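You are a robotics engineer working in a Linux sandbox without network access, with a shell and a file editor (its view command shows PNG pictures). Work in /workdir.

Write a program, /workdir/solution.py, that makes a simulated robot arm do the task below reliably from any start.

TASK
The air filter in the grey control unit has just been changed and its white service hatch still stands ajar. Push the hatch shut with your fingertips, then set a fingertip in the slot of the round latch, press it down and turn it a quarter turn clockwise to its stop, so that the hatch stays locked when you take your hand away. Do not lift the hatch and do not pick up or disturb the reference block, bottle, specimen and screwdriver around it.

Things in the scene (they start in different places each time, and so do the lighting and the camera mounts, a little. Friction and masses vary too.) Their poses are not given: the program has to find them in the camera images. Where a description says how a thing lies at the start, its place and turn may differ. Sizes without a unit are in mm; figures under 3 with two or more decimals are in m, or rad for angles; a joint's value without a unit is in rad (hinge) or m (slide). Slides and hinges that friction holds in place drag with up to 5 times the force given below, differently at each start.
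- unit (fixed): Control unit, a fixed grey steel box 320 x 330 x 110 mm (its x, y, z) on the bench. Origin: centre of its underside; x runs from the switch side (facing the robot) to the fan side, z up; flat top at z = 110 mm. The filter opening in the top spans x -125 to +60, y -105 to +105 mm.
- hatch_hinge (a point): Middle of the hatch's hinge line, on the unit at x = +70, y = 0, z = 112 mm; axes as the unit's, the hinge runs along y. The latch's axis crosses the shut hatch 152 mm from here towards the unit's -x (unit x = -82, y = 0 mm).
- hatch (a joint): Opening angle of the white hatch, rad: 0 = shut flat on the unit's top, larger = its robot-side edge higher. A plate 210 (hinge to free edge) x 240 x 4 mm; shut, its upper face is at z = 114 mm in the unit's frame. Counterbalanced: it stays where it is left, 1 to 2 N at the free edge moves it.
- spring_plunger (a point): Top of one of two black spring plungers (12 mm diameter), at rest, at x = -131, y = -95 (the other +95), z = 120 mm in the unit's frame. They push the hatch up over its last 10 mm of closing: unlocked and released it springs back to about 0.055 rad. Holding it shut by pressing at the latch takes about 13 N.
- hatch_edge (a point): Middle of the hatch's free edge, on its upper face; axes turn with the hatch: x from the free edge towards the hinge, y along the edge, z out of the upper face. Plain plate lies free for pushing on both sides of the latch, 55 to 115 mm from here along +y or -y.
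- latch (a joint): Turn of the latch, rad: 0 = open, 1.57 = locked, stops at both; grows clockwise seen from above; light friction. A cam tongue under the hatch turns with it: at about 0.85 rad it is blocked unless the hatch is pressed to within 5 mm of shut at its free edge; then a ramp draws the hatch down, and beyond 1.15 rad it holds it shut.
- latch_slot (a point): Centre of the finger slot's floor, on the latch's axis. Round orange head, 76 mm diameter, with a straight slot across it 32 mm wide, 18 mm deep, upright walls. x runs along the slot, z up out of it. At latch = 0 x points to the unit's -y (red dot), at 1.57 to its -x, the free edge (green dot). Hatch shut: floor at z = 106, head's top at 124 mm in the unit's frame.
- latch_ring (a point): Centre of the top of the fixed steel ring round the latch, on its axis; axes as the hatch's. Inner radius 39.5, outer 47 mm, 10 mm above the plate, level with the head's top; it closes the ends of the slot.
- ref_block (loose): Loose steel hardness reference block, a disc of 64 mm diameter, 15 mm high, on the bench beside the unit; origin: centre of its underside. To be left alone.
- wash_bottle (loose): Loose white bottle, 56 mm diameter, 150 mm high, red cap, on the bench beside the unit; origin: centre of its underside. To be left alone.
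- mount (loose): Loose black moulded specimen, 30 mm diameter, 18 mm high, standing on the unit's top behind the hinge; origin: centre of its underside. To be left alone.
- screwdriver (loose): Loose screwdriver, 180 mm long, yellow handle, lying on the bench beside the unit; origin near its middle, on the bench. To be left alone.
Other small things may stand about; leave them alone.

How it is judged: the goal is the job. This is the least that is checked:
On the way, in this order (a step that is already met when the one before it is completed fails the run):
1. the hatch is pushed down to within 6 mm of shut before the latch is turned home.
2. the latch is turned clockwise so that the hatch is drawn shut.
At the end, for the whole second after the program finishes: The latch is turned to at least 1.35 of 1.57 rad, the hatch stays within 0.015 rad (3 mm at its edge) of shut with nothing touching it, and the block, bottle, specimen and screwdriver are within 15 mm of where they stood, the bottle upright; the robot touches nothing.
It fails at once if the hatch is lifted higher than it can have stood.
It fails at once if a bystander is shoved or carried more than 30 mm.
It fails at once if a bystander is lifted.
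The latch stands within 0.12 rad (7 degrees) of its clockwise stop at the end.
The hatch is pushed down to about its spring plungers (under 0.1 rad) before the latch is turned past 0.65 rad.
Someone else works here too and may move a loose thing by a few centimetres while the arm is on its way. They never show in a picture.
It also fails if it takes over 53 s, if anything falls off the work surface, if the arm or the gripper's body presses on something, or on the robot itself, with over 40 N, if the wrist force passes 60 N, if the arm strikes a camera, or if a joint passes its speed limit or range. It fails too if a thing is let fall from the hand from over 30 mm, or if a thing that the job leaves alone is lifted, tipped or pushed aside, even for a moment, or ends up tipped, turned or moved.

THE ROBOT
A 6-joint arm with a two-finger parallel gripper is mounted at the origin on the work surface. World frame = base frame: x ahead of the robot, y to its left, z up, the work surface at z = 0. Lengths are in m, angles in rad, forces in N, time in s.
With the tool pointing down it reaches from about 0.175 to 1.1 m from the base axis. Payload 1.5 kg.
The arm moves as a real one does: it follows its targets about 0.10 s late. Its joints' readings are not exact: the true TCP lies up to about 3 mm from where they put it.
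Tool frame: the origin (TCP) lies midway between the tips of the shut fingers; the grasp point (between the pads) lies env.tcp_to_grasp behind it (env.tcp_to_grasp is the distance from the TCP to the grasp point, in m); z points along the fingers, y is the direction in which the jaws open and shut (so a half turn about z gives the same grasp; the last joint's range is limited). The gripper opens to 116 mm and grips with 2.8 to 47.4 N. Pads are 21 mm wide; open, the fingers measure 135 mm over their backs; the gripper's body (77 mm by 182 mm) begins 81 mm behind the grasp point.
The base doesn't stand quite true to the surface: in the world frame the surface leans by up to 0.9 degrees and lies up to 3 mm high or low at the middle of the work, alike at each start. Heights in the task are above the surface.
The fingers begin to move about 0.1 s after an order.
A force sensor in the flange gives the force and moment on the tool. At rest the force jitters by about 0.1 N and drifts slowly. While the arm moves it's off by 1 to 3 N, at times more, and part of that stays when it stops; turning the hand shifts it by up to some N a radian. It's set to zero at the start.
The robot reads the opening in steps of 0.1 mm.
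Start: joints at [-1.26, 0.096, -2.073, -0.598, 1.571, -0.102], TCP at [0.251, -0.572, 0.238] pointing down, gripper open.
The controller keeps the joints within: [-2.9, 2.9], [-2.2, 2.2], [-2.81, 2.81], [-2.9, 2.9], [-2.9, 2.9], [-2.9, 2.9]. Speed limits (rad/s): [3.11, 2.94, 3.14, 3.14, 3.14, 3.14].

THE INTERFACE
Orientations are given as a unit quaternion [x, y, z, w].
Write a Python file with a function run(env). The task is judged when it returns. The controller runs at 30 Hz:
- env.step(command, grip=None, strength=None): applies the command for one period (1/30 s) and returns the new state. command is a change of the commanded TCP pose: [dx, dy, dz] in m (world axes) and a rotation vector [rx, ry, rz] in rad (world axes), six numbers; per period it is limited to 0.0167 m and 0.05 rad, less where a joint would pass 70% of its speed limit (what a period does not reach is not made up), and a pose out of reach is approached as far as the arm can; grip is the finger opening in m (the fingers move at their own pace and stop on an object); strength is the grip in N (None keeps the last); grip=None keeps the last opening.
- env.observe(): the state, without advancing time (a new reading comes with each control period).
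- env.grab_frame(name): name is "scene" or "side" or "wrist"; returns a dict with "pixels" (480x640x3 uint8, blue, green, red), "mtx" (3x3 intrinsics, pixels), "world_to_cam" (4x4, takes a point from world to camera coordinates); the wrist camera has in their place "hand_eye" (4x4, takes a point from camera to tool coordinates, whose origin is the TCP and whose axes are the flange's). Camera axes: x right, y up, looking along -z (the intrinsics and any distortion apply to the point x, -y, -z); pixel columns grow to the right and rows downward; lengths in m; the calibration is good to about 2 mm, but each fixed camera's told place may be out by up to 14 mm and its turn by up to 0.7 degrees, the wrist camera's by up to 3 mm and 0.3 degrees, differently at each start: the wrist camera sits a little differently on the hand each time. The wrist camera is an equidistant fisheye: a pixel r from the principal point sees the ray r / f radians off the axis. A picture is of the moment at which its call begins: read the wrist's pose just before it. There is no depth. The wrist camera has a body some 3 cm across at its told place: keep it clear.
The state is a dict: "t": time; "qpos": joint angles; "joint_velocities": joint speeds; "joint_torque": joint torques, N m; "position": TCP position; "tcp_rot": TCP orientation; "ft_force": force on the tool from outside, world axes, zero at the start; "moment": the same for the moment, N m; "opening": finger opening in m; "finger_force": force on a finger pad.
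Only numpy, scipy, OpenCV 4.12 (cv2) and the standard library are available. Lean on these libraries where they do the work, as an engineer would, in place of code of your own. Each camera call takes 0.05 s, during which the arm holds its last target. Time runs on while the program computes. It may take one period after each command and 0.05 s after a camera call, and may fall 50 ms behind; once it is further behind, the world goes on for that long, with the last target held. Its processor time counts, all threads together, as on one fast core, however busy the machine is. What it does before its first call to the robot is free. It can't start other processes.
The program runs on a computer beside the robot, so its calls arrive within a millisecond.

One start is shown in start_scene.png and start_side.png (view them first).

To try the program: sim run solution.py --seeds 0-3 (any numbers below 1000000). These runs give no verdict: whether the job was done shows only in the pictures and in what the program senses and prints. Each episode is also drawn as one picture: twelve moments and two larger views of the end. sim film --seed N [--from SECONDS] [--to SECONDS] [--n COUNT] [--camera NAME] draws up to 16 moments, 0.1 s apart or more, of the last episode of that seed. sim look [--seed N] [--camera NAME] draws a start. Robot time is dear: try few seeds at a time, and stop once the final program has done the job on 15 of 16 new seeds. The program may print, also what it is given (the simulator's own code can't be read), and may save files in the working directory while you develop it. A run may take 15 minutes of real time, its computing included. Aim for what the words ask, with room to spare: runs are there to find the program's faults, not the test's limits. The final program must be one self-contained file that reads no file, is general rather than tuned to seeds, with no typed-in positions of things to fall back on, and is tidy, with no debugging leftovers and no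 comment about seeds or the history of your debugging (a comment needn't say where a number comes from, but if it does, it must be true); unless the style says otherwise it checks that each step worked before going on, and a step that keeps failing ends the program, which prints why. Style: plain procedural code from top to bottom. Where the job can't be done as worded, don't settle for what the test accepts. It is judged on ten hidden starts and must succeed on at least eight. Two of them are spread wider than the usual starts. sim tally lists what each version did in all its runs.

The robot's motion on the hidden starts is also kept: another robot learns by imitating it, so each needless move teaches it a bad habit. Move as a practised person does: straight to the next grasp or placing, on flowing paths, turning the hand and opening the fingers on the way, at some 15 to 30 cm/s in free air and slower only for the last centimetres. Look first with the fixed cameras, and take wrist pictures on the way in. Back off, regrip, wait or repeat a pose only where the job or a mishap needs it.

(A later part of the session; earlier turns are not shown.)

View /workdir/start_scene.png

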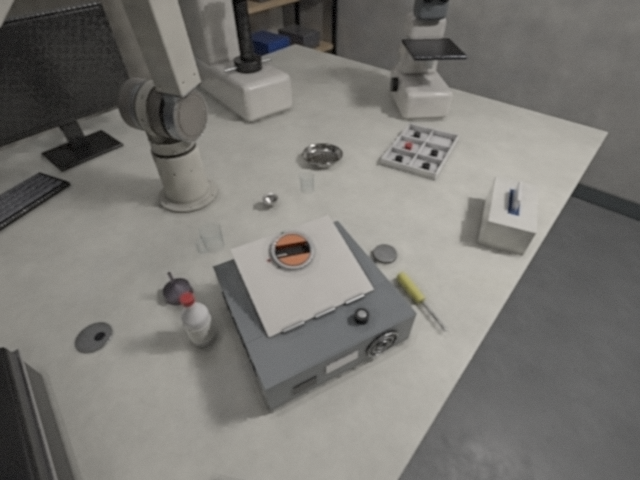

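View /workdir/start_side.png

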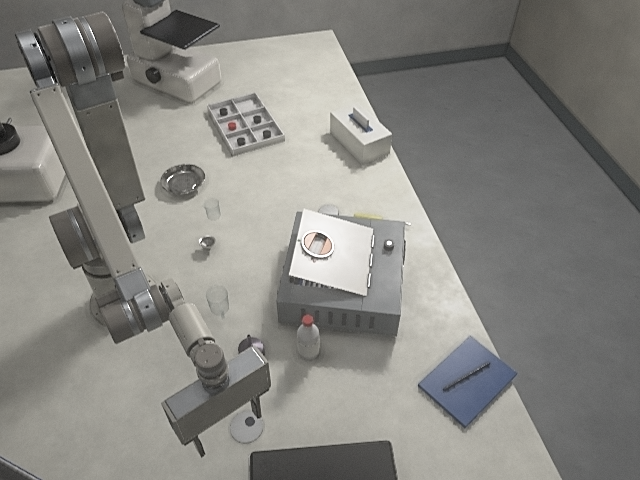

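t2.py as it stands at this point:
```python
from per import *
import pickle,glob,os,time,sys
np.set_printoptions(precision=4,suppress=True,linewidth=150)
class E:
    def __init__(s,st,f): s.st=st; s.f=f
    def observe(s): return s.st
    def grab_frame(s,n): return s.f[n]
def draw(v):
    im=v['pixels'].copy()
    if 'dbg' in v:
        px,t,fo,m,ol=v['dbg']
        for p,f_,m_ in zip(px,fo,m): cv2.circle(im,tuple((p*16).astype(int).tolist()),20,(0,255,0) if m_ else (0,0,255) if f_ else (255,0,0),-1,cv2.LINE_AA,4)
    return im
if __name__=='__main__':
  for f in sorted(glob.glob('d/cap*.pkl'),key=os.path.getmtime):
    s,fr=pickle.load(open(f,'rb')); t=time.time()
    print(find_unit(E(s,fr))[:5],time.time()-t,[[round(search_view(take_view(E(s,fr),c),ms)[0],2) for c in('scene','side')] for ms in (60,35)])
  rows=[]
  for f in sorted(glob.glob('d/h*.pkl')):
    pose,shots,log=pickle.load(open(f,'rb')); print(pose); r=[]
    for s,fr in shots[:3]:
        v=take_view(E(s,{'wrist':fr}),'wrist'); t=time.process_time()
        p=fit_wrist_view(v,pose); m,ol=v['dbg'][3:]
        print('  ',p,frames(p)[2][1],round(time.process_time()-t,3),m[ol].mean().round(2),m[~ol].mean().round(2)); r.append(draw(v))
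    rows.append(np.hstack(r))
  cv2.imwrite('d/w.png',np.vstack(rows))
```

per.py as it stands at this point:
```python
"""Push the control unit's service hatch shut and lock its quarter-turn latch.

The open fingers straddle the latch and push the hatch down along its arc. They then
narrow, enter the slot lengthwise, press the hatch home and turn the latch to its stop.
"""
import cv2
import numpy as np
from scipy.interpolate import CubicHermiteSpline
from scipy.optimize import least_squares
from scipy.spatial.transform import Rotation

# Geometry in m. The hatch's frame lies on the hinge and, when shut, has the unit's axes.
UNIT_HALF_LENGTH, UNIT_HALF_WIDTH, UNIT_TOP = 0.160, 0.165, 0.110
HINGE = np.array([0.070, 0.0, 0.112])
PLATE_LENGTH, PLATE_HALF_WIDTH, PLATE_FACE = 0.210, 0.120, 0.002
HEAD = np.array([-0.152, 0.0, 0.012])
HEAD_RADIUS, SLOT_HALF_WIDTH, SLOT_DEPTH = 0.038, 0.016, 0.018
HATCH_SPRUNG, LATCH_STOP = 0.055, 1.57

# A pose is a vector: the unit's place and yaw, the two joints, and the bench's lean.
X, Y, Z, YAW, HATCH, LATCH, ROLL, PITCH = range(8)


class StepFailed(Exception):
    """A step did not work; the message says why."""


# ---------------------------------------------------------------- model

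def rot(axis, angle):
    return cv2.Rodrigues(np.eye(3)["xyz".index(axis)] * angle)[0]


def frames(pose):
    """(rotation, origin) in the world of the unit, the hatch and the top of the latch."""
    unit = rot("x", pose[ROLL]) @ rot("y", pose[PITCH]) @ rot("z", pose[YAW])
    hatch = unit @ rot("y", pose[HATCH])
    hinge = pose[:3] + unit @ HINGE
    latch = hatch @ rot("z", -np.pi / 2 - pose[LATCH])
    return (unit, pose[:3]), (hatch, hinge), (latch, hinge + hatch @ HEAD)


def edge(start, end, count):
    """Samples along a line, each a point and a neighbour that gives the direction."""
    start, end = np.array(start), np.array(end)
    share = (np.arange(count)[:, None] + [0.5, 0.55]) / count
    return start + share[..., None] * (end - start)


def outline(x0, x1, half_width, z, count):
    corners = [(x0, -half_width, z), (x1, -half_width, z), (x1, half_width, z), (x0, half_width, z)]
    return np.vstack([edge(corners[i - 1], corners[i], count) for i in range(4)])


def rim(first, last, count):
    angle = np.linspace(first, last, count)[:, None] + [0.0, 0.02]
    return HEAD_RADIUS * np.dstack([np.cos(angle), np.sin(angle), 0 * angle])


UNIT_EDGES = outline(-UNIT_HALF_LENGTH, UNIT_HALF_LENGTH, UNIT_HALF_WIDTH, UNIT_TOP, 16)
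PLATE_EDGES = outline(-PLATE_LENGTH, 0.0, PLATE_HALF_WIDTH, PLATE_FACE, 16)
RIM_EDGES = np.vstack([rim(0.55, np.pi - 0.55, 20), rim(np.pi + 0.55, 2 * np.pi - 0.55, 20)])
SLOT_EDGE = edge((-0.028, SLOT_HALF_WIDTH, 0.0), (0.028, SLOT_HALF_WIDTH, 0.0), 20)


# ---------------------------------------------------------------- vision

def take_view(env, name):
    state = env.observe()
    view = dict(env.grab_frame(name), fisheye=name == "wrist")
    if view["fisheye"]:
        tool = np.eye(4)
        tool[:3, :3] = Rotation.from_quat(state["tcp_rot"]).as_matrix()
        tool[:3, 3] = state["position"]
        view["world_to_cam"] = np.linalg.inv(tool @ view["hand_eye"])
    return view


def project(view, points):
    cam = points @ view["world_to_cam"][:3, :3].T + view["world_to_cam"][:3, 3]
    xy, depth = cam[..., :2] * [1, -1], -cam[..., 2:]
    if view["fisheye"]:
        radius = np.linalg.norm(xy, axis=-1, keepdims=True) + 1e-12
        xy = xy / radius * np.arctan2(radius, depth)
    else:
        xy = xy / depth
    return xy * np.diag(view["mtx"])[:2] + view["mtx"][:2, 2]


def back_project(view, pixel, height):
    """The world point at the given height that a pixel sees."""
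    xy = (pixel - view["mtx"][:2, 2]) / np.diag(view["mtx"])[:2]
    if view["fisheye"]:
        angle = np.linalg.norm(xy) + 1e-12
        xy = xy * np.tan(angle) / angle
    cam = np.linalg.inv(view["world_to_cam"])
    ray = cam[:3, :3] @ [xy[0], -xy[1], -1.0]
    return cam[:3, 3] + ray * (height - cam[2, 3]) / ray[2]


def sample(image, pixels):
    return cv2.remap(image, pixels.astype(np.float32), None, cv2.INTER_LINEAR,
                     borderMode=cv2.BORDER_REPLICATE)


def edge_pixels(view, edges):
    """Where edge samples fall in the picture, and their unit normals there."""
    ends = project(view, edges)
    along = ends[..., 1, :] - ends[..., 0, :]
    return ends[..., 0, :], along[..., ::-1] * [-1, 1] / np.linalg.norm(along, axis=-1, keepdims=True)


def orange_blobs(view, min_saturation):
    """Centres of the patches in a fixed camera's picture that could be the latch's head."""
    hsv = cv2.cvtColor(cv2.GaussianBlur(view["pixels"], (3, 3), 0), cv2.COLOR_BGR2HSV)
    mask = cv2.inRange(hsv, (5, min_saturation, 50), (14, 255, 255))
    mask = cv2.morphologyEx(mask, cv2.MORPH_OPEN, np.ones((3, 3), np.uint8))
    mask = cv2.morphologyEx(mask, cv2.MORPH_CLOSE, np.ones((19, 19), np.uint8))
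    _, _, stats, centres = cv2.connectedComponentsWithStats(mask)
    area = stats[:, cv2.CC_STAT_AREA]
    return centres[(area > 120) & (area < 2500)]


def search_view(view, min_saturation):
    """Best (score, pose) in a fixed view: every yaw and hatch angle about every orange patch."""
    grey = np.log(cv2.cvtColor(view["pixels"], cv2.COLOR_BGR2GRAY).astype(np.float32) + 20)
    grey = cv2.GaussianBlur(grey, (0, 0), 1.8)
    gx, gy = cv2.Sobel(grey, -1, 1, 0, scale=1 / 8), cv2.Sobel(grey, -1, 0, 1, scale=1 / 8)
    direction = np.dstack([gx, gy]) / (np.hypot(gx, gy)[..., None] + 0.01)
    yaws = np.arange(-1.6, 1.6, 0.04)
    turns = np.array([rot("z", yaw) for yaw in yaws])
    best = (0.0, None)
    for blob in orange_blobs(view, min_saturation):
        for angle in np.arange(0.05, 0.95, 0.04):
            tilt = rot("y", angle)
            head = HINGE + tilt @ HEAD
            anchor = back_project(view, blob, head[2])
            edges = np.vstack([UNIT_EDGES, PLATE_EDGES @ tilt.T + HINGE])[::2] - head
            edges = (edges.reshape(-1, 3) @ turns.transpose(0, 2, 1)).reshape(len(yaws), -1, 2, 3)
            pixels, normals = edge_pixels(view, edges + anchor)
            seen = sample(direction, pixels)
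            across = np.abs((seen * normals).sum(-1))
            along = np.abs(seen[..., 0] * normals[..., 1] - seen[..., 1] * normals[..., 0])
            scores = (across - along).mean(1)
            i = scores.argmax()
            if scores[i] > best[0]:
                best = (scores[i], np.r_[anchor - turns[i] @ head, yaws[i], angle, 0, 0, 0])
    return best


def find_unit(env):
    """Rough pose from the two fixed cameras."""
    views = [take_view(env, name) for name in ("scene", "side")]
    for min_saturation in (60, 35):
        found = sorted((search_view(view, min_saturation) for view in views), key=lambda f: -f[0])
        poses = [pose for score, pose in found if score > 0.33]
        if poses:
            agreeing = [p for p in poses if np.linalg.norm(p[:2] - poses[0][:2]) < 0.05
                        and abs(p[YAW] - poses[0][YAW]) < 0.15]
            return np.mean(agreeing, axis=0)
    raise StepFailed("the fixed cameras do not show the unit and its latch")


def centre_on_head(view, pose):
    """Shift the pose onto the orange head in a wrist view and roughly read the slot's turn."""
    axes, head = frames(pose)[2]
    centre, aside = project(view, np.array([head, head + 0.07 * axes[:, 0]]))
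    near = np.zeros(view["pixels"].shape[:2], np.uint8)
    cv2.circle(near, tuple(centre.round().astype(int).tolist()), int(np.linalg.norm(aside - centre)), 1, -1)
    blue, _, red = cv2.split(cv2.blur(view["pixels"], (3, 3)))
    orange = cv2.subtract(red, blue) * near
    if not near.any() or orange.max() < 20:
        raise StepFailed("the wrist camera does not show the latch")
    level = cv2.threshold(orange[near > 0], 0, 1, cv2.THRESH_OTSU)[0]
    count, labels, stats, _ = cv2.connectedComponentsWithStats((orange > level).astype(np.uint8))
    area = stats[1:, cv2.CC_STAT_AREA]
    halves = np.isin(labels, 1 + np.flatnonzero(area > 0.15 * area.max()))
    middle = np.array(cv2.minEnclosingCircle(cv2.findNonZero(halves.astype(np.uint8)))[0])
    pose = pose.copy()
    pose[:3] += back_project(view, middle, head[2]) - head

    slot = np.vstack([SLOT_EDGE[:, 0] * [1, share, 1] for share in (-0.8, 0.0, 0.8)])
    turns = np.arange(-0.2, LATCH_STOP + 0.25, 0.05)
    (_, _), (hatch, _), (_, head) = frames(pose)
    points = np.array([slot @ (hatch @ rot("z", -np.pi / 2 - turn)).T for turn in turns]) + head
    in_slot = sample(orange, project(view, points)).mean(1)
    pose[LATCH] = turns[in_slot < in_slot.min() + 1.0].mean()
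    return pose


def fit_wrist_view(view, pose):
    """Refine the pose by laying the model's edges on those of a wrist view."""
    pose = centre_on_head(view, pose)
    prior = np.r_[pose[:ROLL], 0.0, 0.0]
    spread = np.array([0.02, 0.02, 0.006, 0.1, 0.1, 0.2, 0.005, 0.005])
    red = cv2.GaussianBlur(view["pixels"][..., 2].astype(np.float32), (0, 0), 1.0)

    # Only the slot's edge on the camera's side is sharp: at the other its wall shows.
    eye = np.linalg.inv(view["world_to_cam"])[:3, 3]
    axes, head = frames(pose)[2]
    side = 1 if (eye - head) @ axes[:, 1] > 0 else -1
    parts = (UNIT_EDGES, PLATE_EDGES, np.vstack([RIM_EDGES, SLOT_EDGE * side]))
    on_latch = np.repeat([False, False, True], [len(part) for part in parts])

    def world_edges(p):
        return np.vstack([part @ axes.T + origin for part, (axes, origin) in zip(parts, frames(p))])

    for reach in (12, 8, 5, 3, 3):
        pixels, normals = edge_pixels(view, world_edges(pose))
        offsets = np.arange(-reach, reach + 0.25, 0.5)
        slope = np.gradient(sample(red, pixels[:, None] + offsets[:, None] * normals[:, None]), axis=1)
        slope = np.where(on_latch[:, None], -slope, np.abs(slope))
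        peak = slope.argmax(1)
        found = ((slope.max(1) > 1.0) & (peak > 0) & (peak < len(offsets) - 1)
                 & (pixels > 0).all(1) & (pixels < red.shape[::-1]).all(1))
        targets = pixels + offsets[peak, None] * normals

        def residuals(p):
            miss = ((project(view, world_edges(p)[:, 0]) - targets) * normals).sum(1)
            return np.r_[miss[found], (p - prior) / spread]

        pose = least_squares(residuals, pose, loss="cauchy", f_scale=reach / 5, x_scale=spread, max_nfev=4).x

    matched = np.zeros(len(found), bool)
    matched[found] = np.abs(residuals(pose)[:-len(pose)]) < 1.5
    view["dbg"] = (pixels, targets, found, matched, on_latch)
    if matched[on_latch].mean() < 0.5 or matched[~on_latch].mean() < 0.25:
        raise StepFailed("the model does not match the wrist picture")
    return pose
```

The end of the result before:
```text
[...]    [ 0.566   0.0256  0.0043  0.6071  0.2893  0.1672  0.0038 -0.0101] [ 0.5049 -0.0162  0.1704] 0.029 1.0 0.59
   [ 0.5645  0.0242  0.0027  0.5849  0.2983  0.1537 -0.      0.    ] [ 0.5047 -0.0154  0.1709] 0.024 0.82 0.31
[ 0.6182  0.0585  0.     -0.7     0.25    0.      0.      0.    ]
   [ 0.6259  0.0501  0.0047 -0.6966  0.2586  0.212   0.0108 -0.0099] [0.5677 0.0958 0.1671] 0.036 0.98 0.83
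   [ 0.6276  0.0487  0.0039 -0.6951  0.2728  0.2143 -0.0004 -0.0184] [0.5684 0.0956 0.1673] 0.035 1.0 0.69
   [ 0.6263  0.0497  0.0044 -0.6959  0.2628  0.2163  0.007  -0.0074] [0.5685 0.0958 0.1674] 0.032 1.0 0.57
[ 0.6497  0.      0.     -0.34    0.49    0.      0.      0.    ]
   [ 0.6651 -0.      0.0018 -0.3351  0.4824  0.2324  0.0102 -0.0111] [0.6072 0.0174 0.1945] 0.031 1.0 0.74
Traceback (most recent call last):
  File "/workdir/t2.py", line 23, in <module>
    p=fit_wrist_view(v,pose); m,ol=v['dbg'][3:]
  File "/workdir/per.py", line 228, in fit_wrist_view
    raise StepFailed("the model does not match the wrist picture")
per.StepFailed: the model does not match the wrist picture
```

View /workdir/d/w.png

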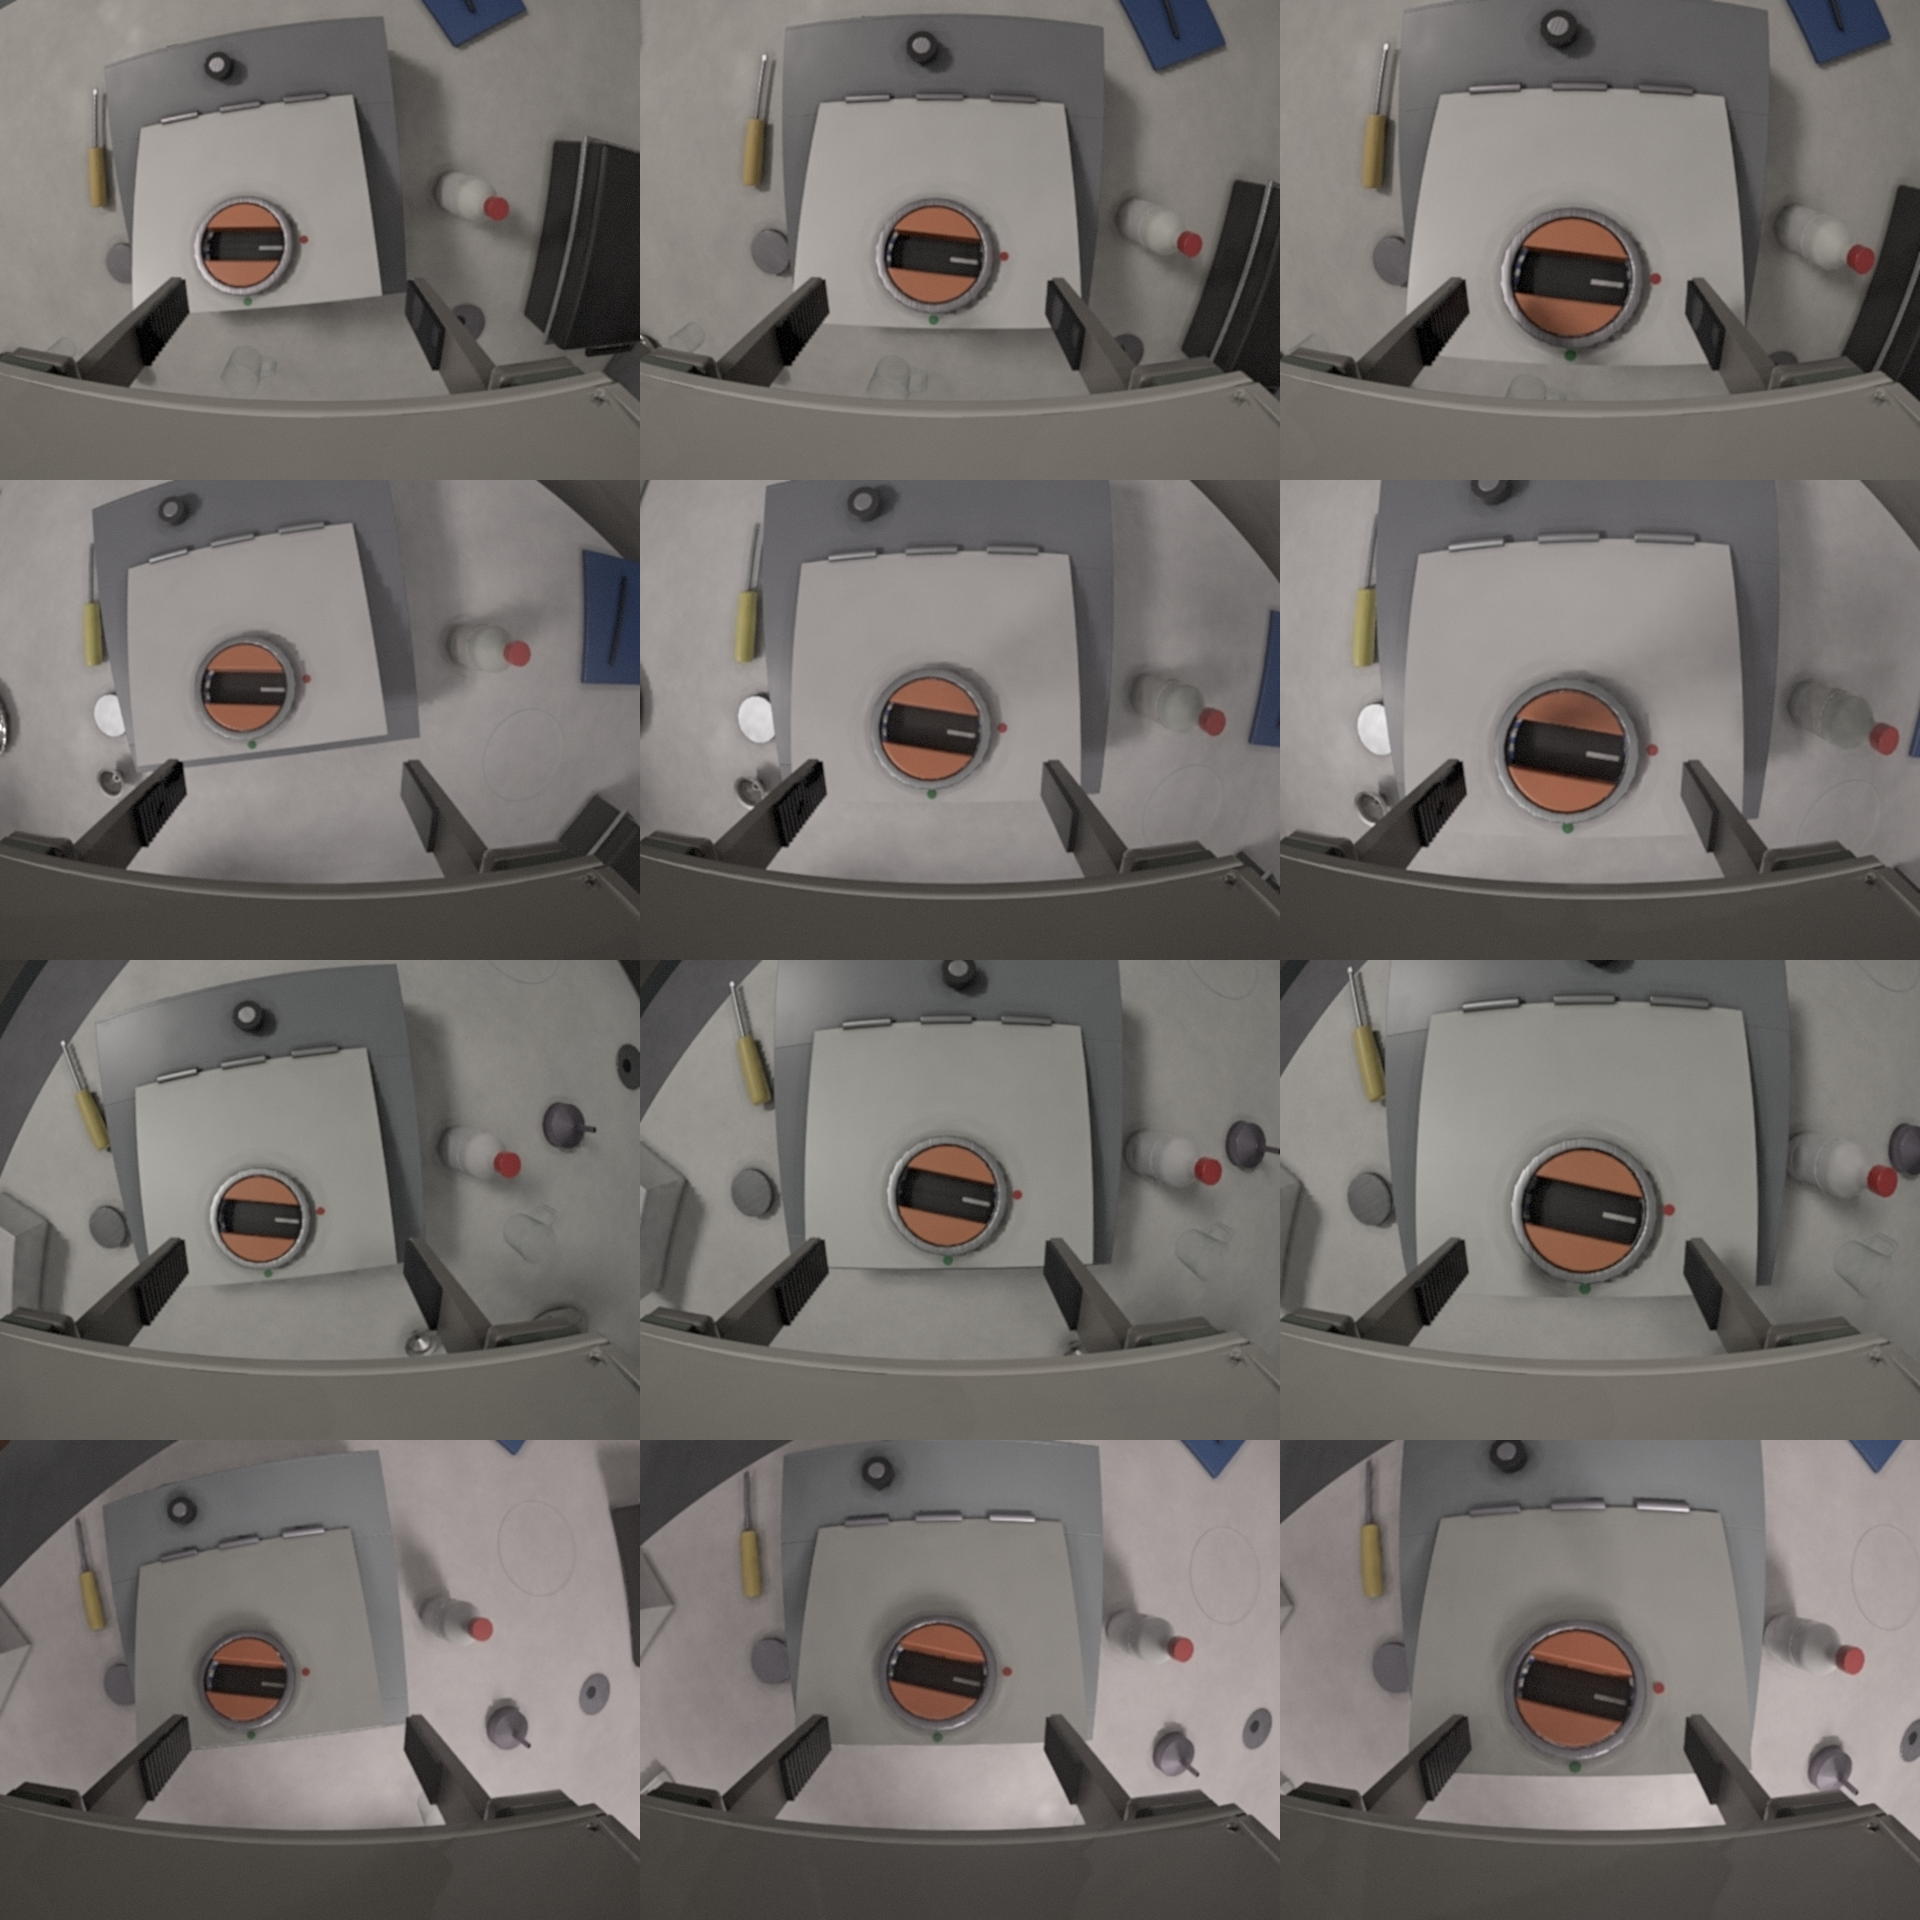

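```bash
cd /workdir; python3 - <<'E'
s=open('per.py').read()
a=s.index("        targets = pixels + offsets[peak"); b=s.index('    view["dbg"]')
s=s[:a]+'''        miss = offsets[peak]
        weight = found / np.hypot(1.0, miss / (reach / 4))
        targets = pixels + miss[:, None] * normals

        def residuals(p):
            across = ((project(view, world_edges(p)[:, 0]) - targets) * normals).sum(1)
            return np.r_[weight * across, (p - prior) / spread]

        pose = least_squares(residuals, pose, method="lm", ftol=0.05).x

    matched = found & (np.abs(miss) <= 1.5)
'''+s[b:]
s=s.replace("(12, 8, 5, 3, 3)","(14, 10, 7, 5, 3, 3)").replace("0.2, 0.005, 0.005]","0.2, 0.006, 0.006]")
open('per.py','w').write(s)
E
cat >> t2.py <<'E'
  rng=np.random.default_rng(0)
  for f in sorted(glob.glob('d/h*.pkl')):
    pose,shots,log=pickle.load(open(f,'rb'))
    for s,fr in shots[:3]:
        v=take_view(E(s,{'wrist':fr}),'wrist'); p0=fit_wrist_view(v,pose); es=[];fail=0
        for i in range(25):
            try: p=fit_wrist_view(v,p0*[1,1,0,1,1,0,0,0]+rng.uniform(-1,1,8)*[.022,.022,0,.07,.09,0,0,0]); es.append(abs(p-p0))
            except StepFailed: fail+=1
        print(fail,np.max(es,0))
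E
OMP_NUM_THREADS=1 OPENBLAS_NUM_THREADS=1 python3 t2.py | tail -n +13
```

View /workdir/d/w.png

```text
[ 0.5635 -0.1684 -0.      0.04    0.47    0.      0.      0.    ]
   [ 0.5575 -0.1636  0.0038  0.0207  0.4889  0.1085  0.008  -0.0034] [ 0.4983 -0.1664  0.1976] 0.027 1.0 0.8
   [ 0.5581 -0.1637  0.0032  0.022   0.4936  0.1065  0.0056 -0.0064] [ 0.4987 -0.1661  0.1974] 0.027 1.0 0.73
   [ 0.5583 -0.1638  0.0031  0.0211  0.4898  0.1064  0.006  -0.0062] [ 0.4987 -0.1662  0.1968] 0.028 1.0 0.61
[0.572  0.0198 0.     0.6    0.25   0.     0.     0.    ]
   [ 0.5656  0.0259  0.0038  0.6077  0.2958  0.1724  0.0044 -0.0076] [ 0.5053 -0.0159  0.171 ] 0.026 1.0 0.74
   [ 0.5653  0.0254  0.0043  0.6066  0.2875  0.1678  0.0026 -0.0051] [ 0.505  -0.0163  0.1705] 0.026 1.0 0.59
   [ 0.5662  0.0257  0.0037  0.607   0.2951  0.1683  0.0044 -0.0091] [ 0.5056 -0.016   0.1707] 0.029 1.0 0.59
[ 0.6182  0.0585  0.     -0.7     0.25    0.      0.      0.    ]
   [ 0.6257  0.0499  0.0046 -0.6961  0.2584  0.2145  0.0071 -0.0062] [0.568  0.0961 0.167 ] 0.026 1.0 0.84
   [ 0.6269  0.0488  0.0038 -0.6951  0.2711  0.2144 -0.0001 -0.0122] [0.5687 0.0957 0.1674] 0.024 1.0 0.71
   [ 0.626   0.0499  0.0043 -0.6957  0.2619  0.2141  0.0079 -0.0052] [0.5686 0.0958 0.1673] 0.028 1.0 0.59
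[ 0.6497  0.      0.     -0.34    0.49    0.      0.      0.    ]
   [ 0.665  -0.0004  0.0023 -0.3345  0.4769  0.2332  0.0079 -0.0076] [0.6073 0.0176 0.1945] 0.024 0.97 0.74
   [ 0.6658 -0.0005  0.002  -0.3332  0.4732  0.2336  0.0076 -0.0072] [0.6079 0.0177 0.1937] 0.026 0.95 0.76
   [ 0.6653 -0.0002  0.0015 -0.3327  0.4797  0.2359  0.0092 -0.0071] [0.6079 0.0174 0.1941] 0.028 1.0 0.65
0 [0.0001 0.0001 0.0001 0.0005 0.0026 0.0082 0.0008 0.0013]
0 [0.0001 0.0001 0.0002 0.0011 0.0012 0.0035 0.0006 0.0011]
0 [0.0001 0.0001 0.0001 0.0005 0.0018 0.005  0.0006 0.0011]
0 [0.0001 0.0001 0.0001 0.0005 0.0018 0.002  0.0006 0.0008]
0 [0.0005 0.0003 0.0005 0.0014 0.0073 0.0031 0.0014 0.0029]
0 [0.0001 0.0001 0.0001 0.0007 0.001  0.0024 0.0007 0.0011]
0 [0.0001 0.0001 0.0002 0.0005 0.0029 0.0036 0.001  0.0009]
0 [0.0001 0.0001 0.0003 0.0004 0.005  0.0041 0.0011 0.001 ]
0 [0.0001 0.0001 0.0002 0.001  0.0023 0.0036 0.0009 0.0009]
0 [0.0001 0.0001 0.0001 0.0005 0.0024 0.0031 0.0005 0.0015]
0 [0.0001 0.     0.0001 0.0006 0.0014 0.005  0.0006 0.0006]
0 [0.0002 0.0001 0.0001 0.001  0.0018 0.0038 0.0006 0.0013]
```

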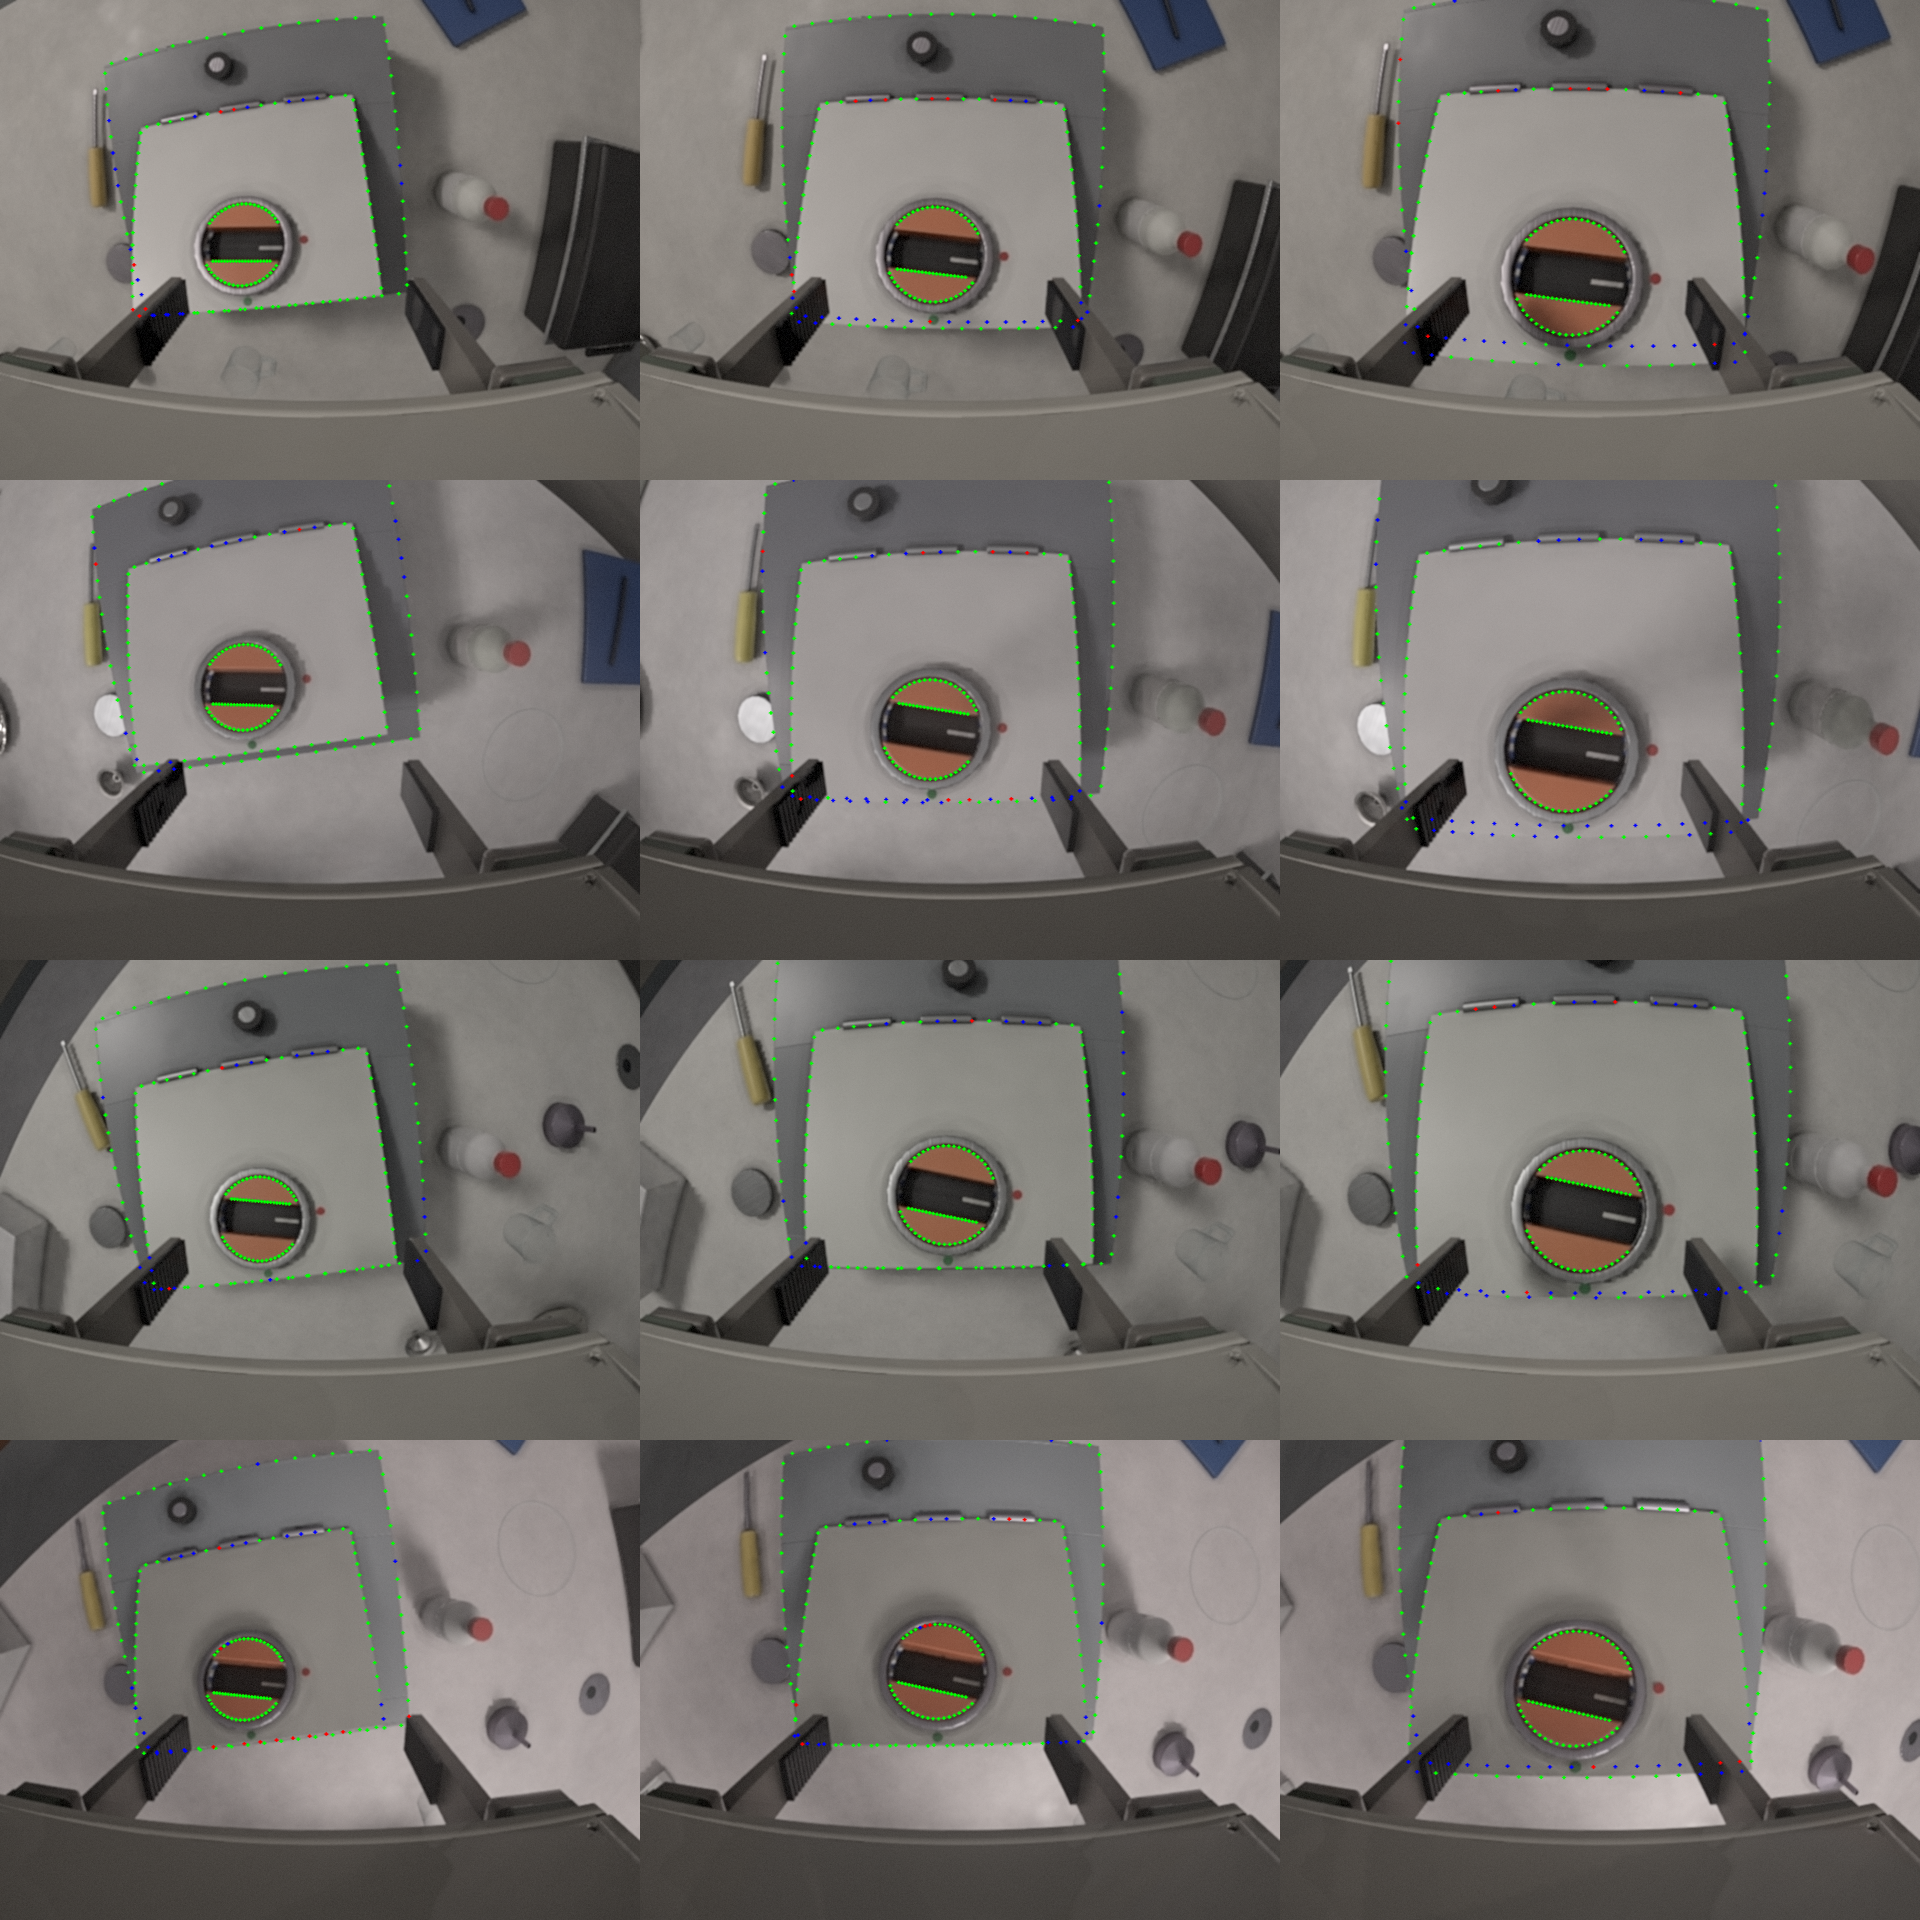

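```bash
cd /workdir; cat > t3.py <<'E'
from t2 import *
cr=[]
for f in sorted(glob.glob('d/cap*.pkl'),key=os.path.getmtime):
    s,fr=pickle.load(open(f,'rb')); v=dict(fr['wrist'],fisheye=True); v['world_to_cam']=np.linalg.inv(v['hand_eye'])
    r=[]
    for sg in(-1,1):
        P=np.array([[x,sg*y,0] for x in(.0105,-.0105) for y in(.058,.065)]); px=project(v,P); c=px.mean(0).astype(int)
        im=cv2.resize(v['pixels'][c[1]-24:c[1]+24,c[0]-24:c[0]+24],None,fx=6,fy=6,interpolation=cv2.INTER_CUBIC); im=cv2.convertScaleAbs(im,alpha=1.5)
        for p in px: cv2.circle(im,tuple(((p-c+24.5)*6).astype(int).tolist()),3,(0,0,255),-1)
        r.append(im)
    cr.append(np.hstack(r))
cv2.imwrite('d/w2.png',np.vstack([np.hstack(cr[i:i+3]) for i in range(0,12,3)]))
E
python3 t3.py
```

View /workdir/d/w2.png

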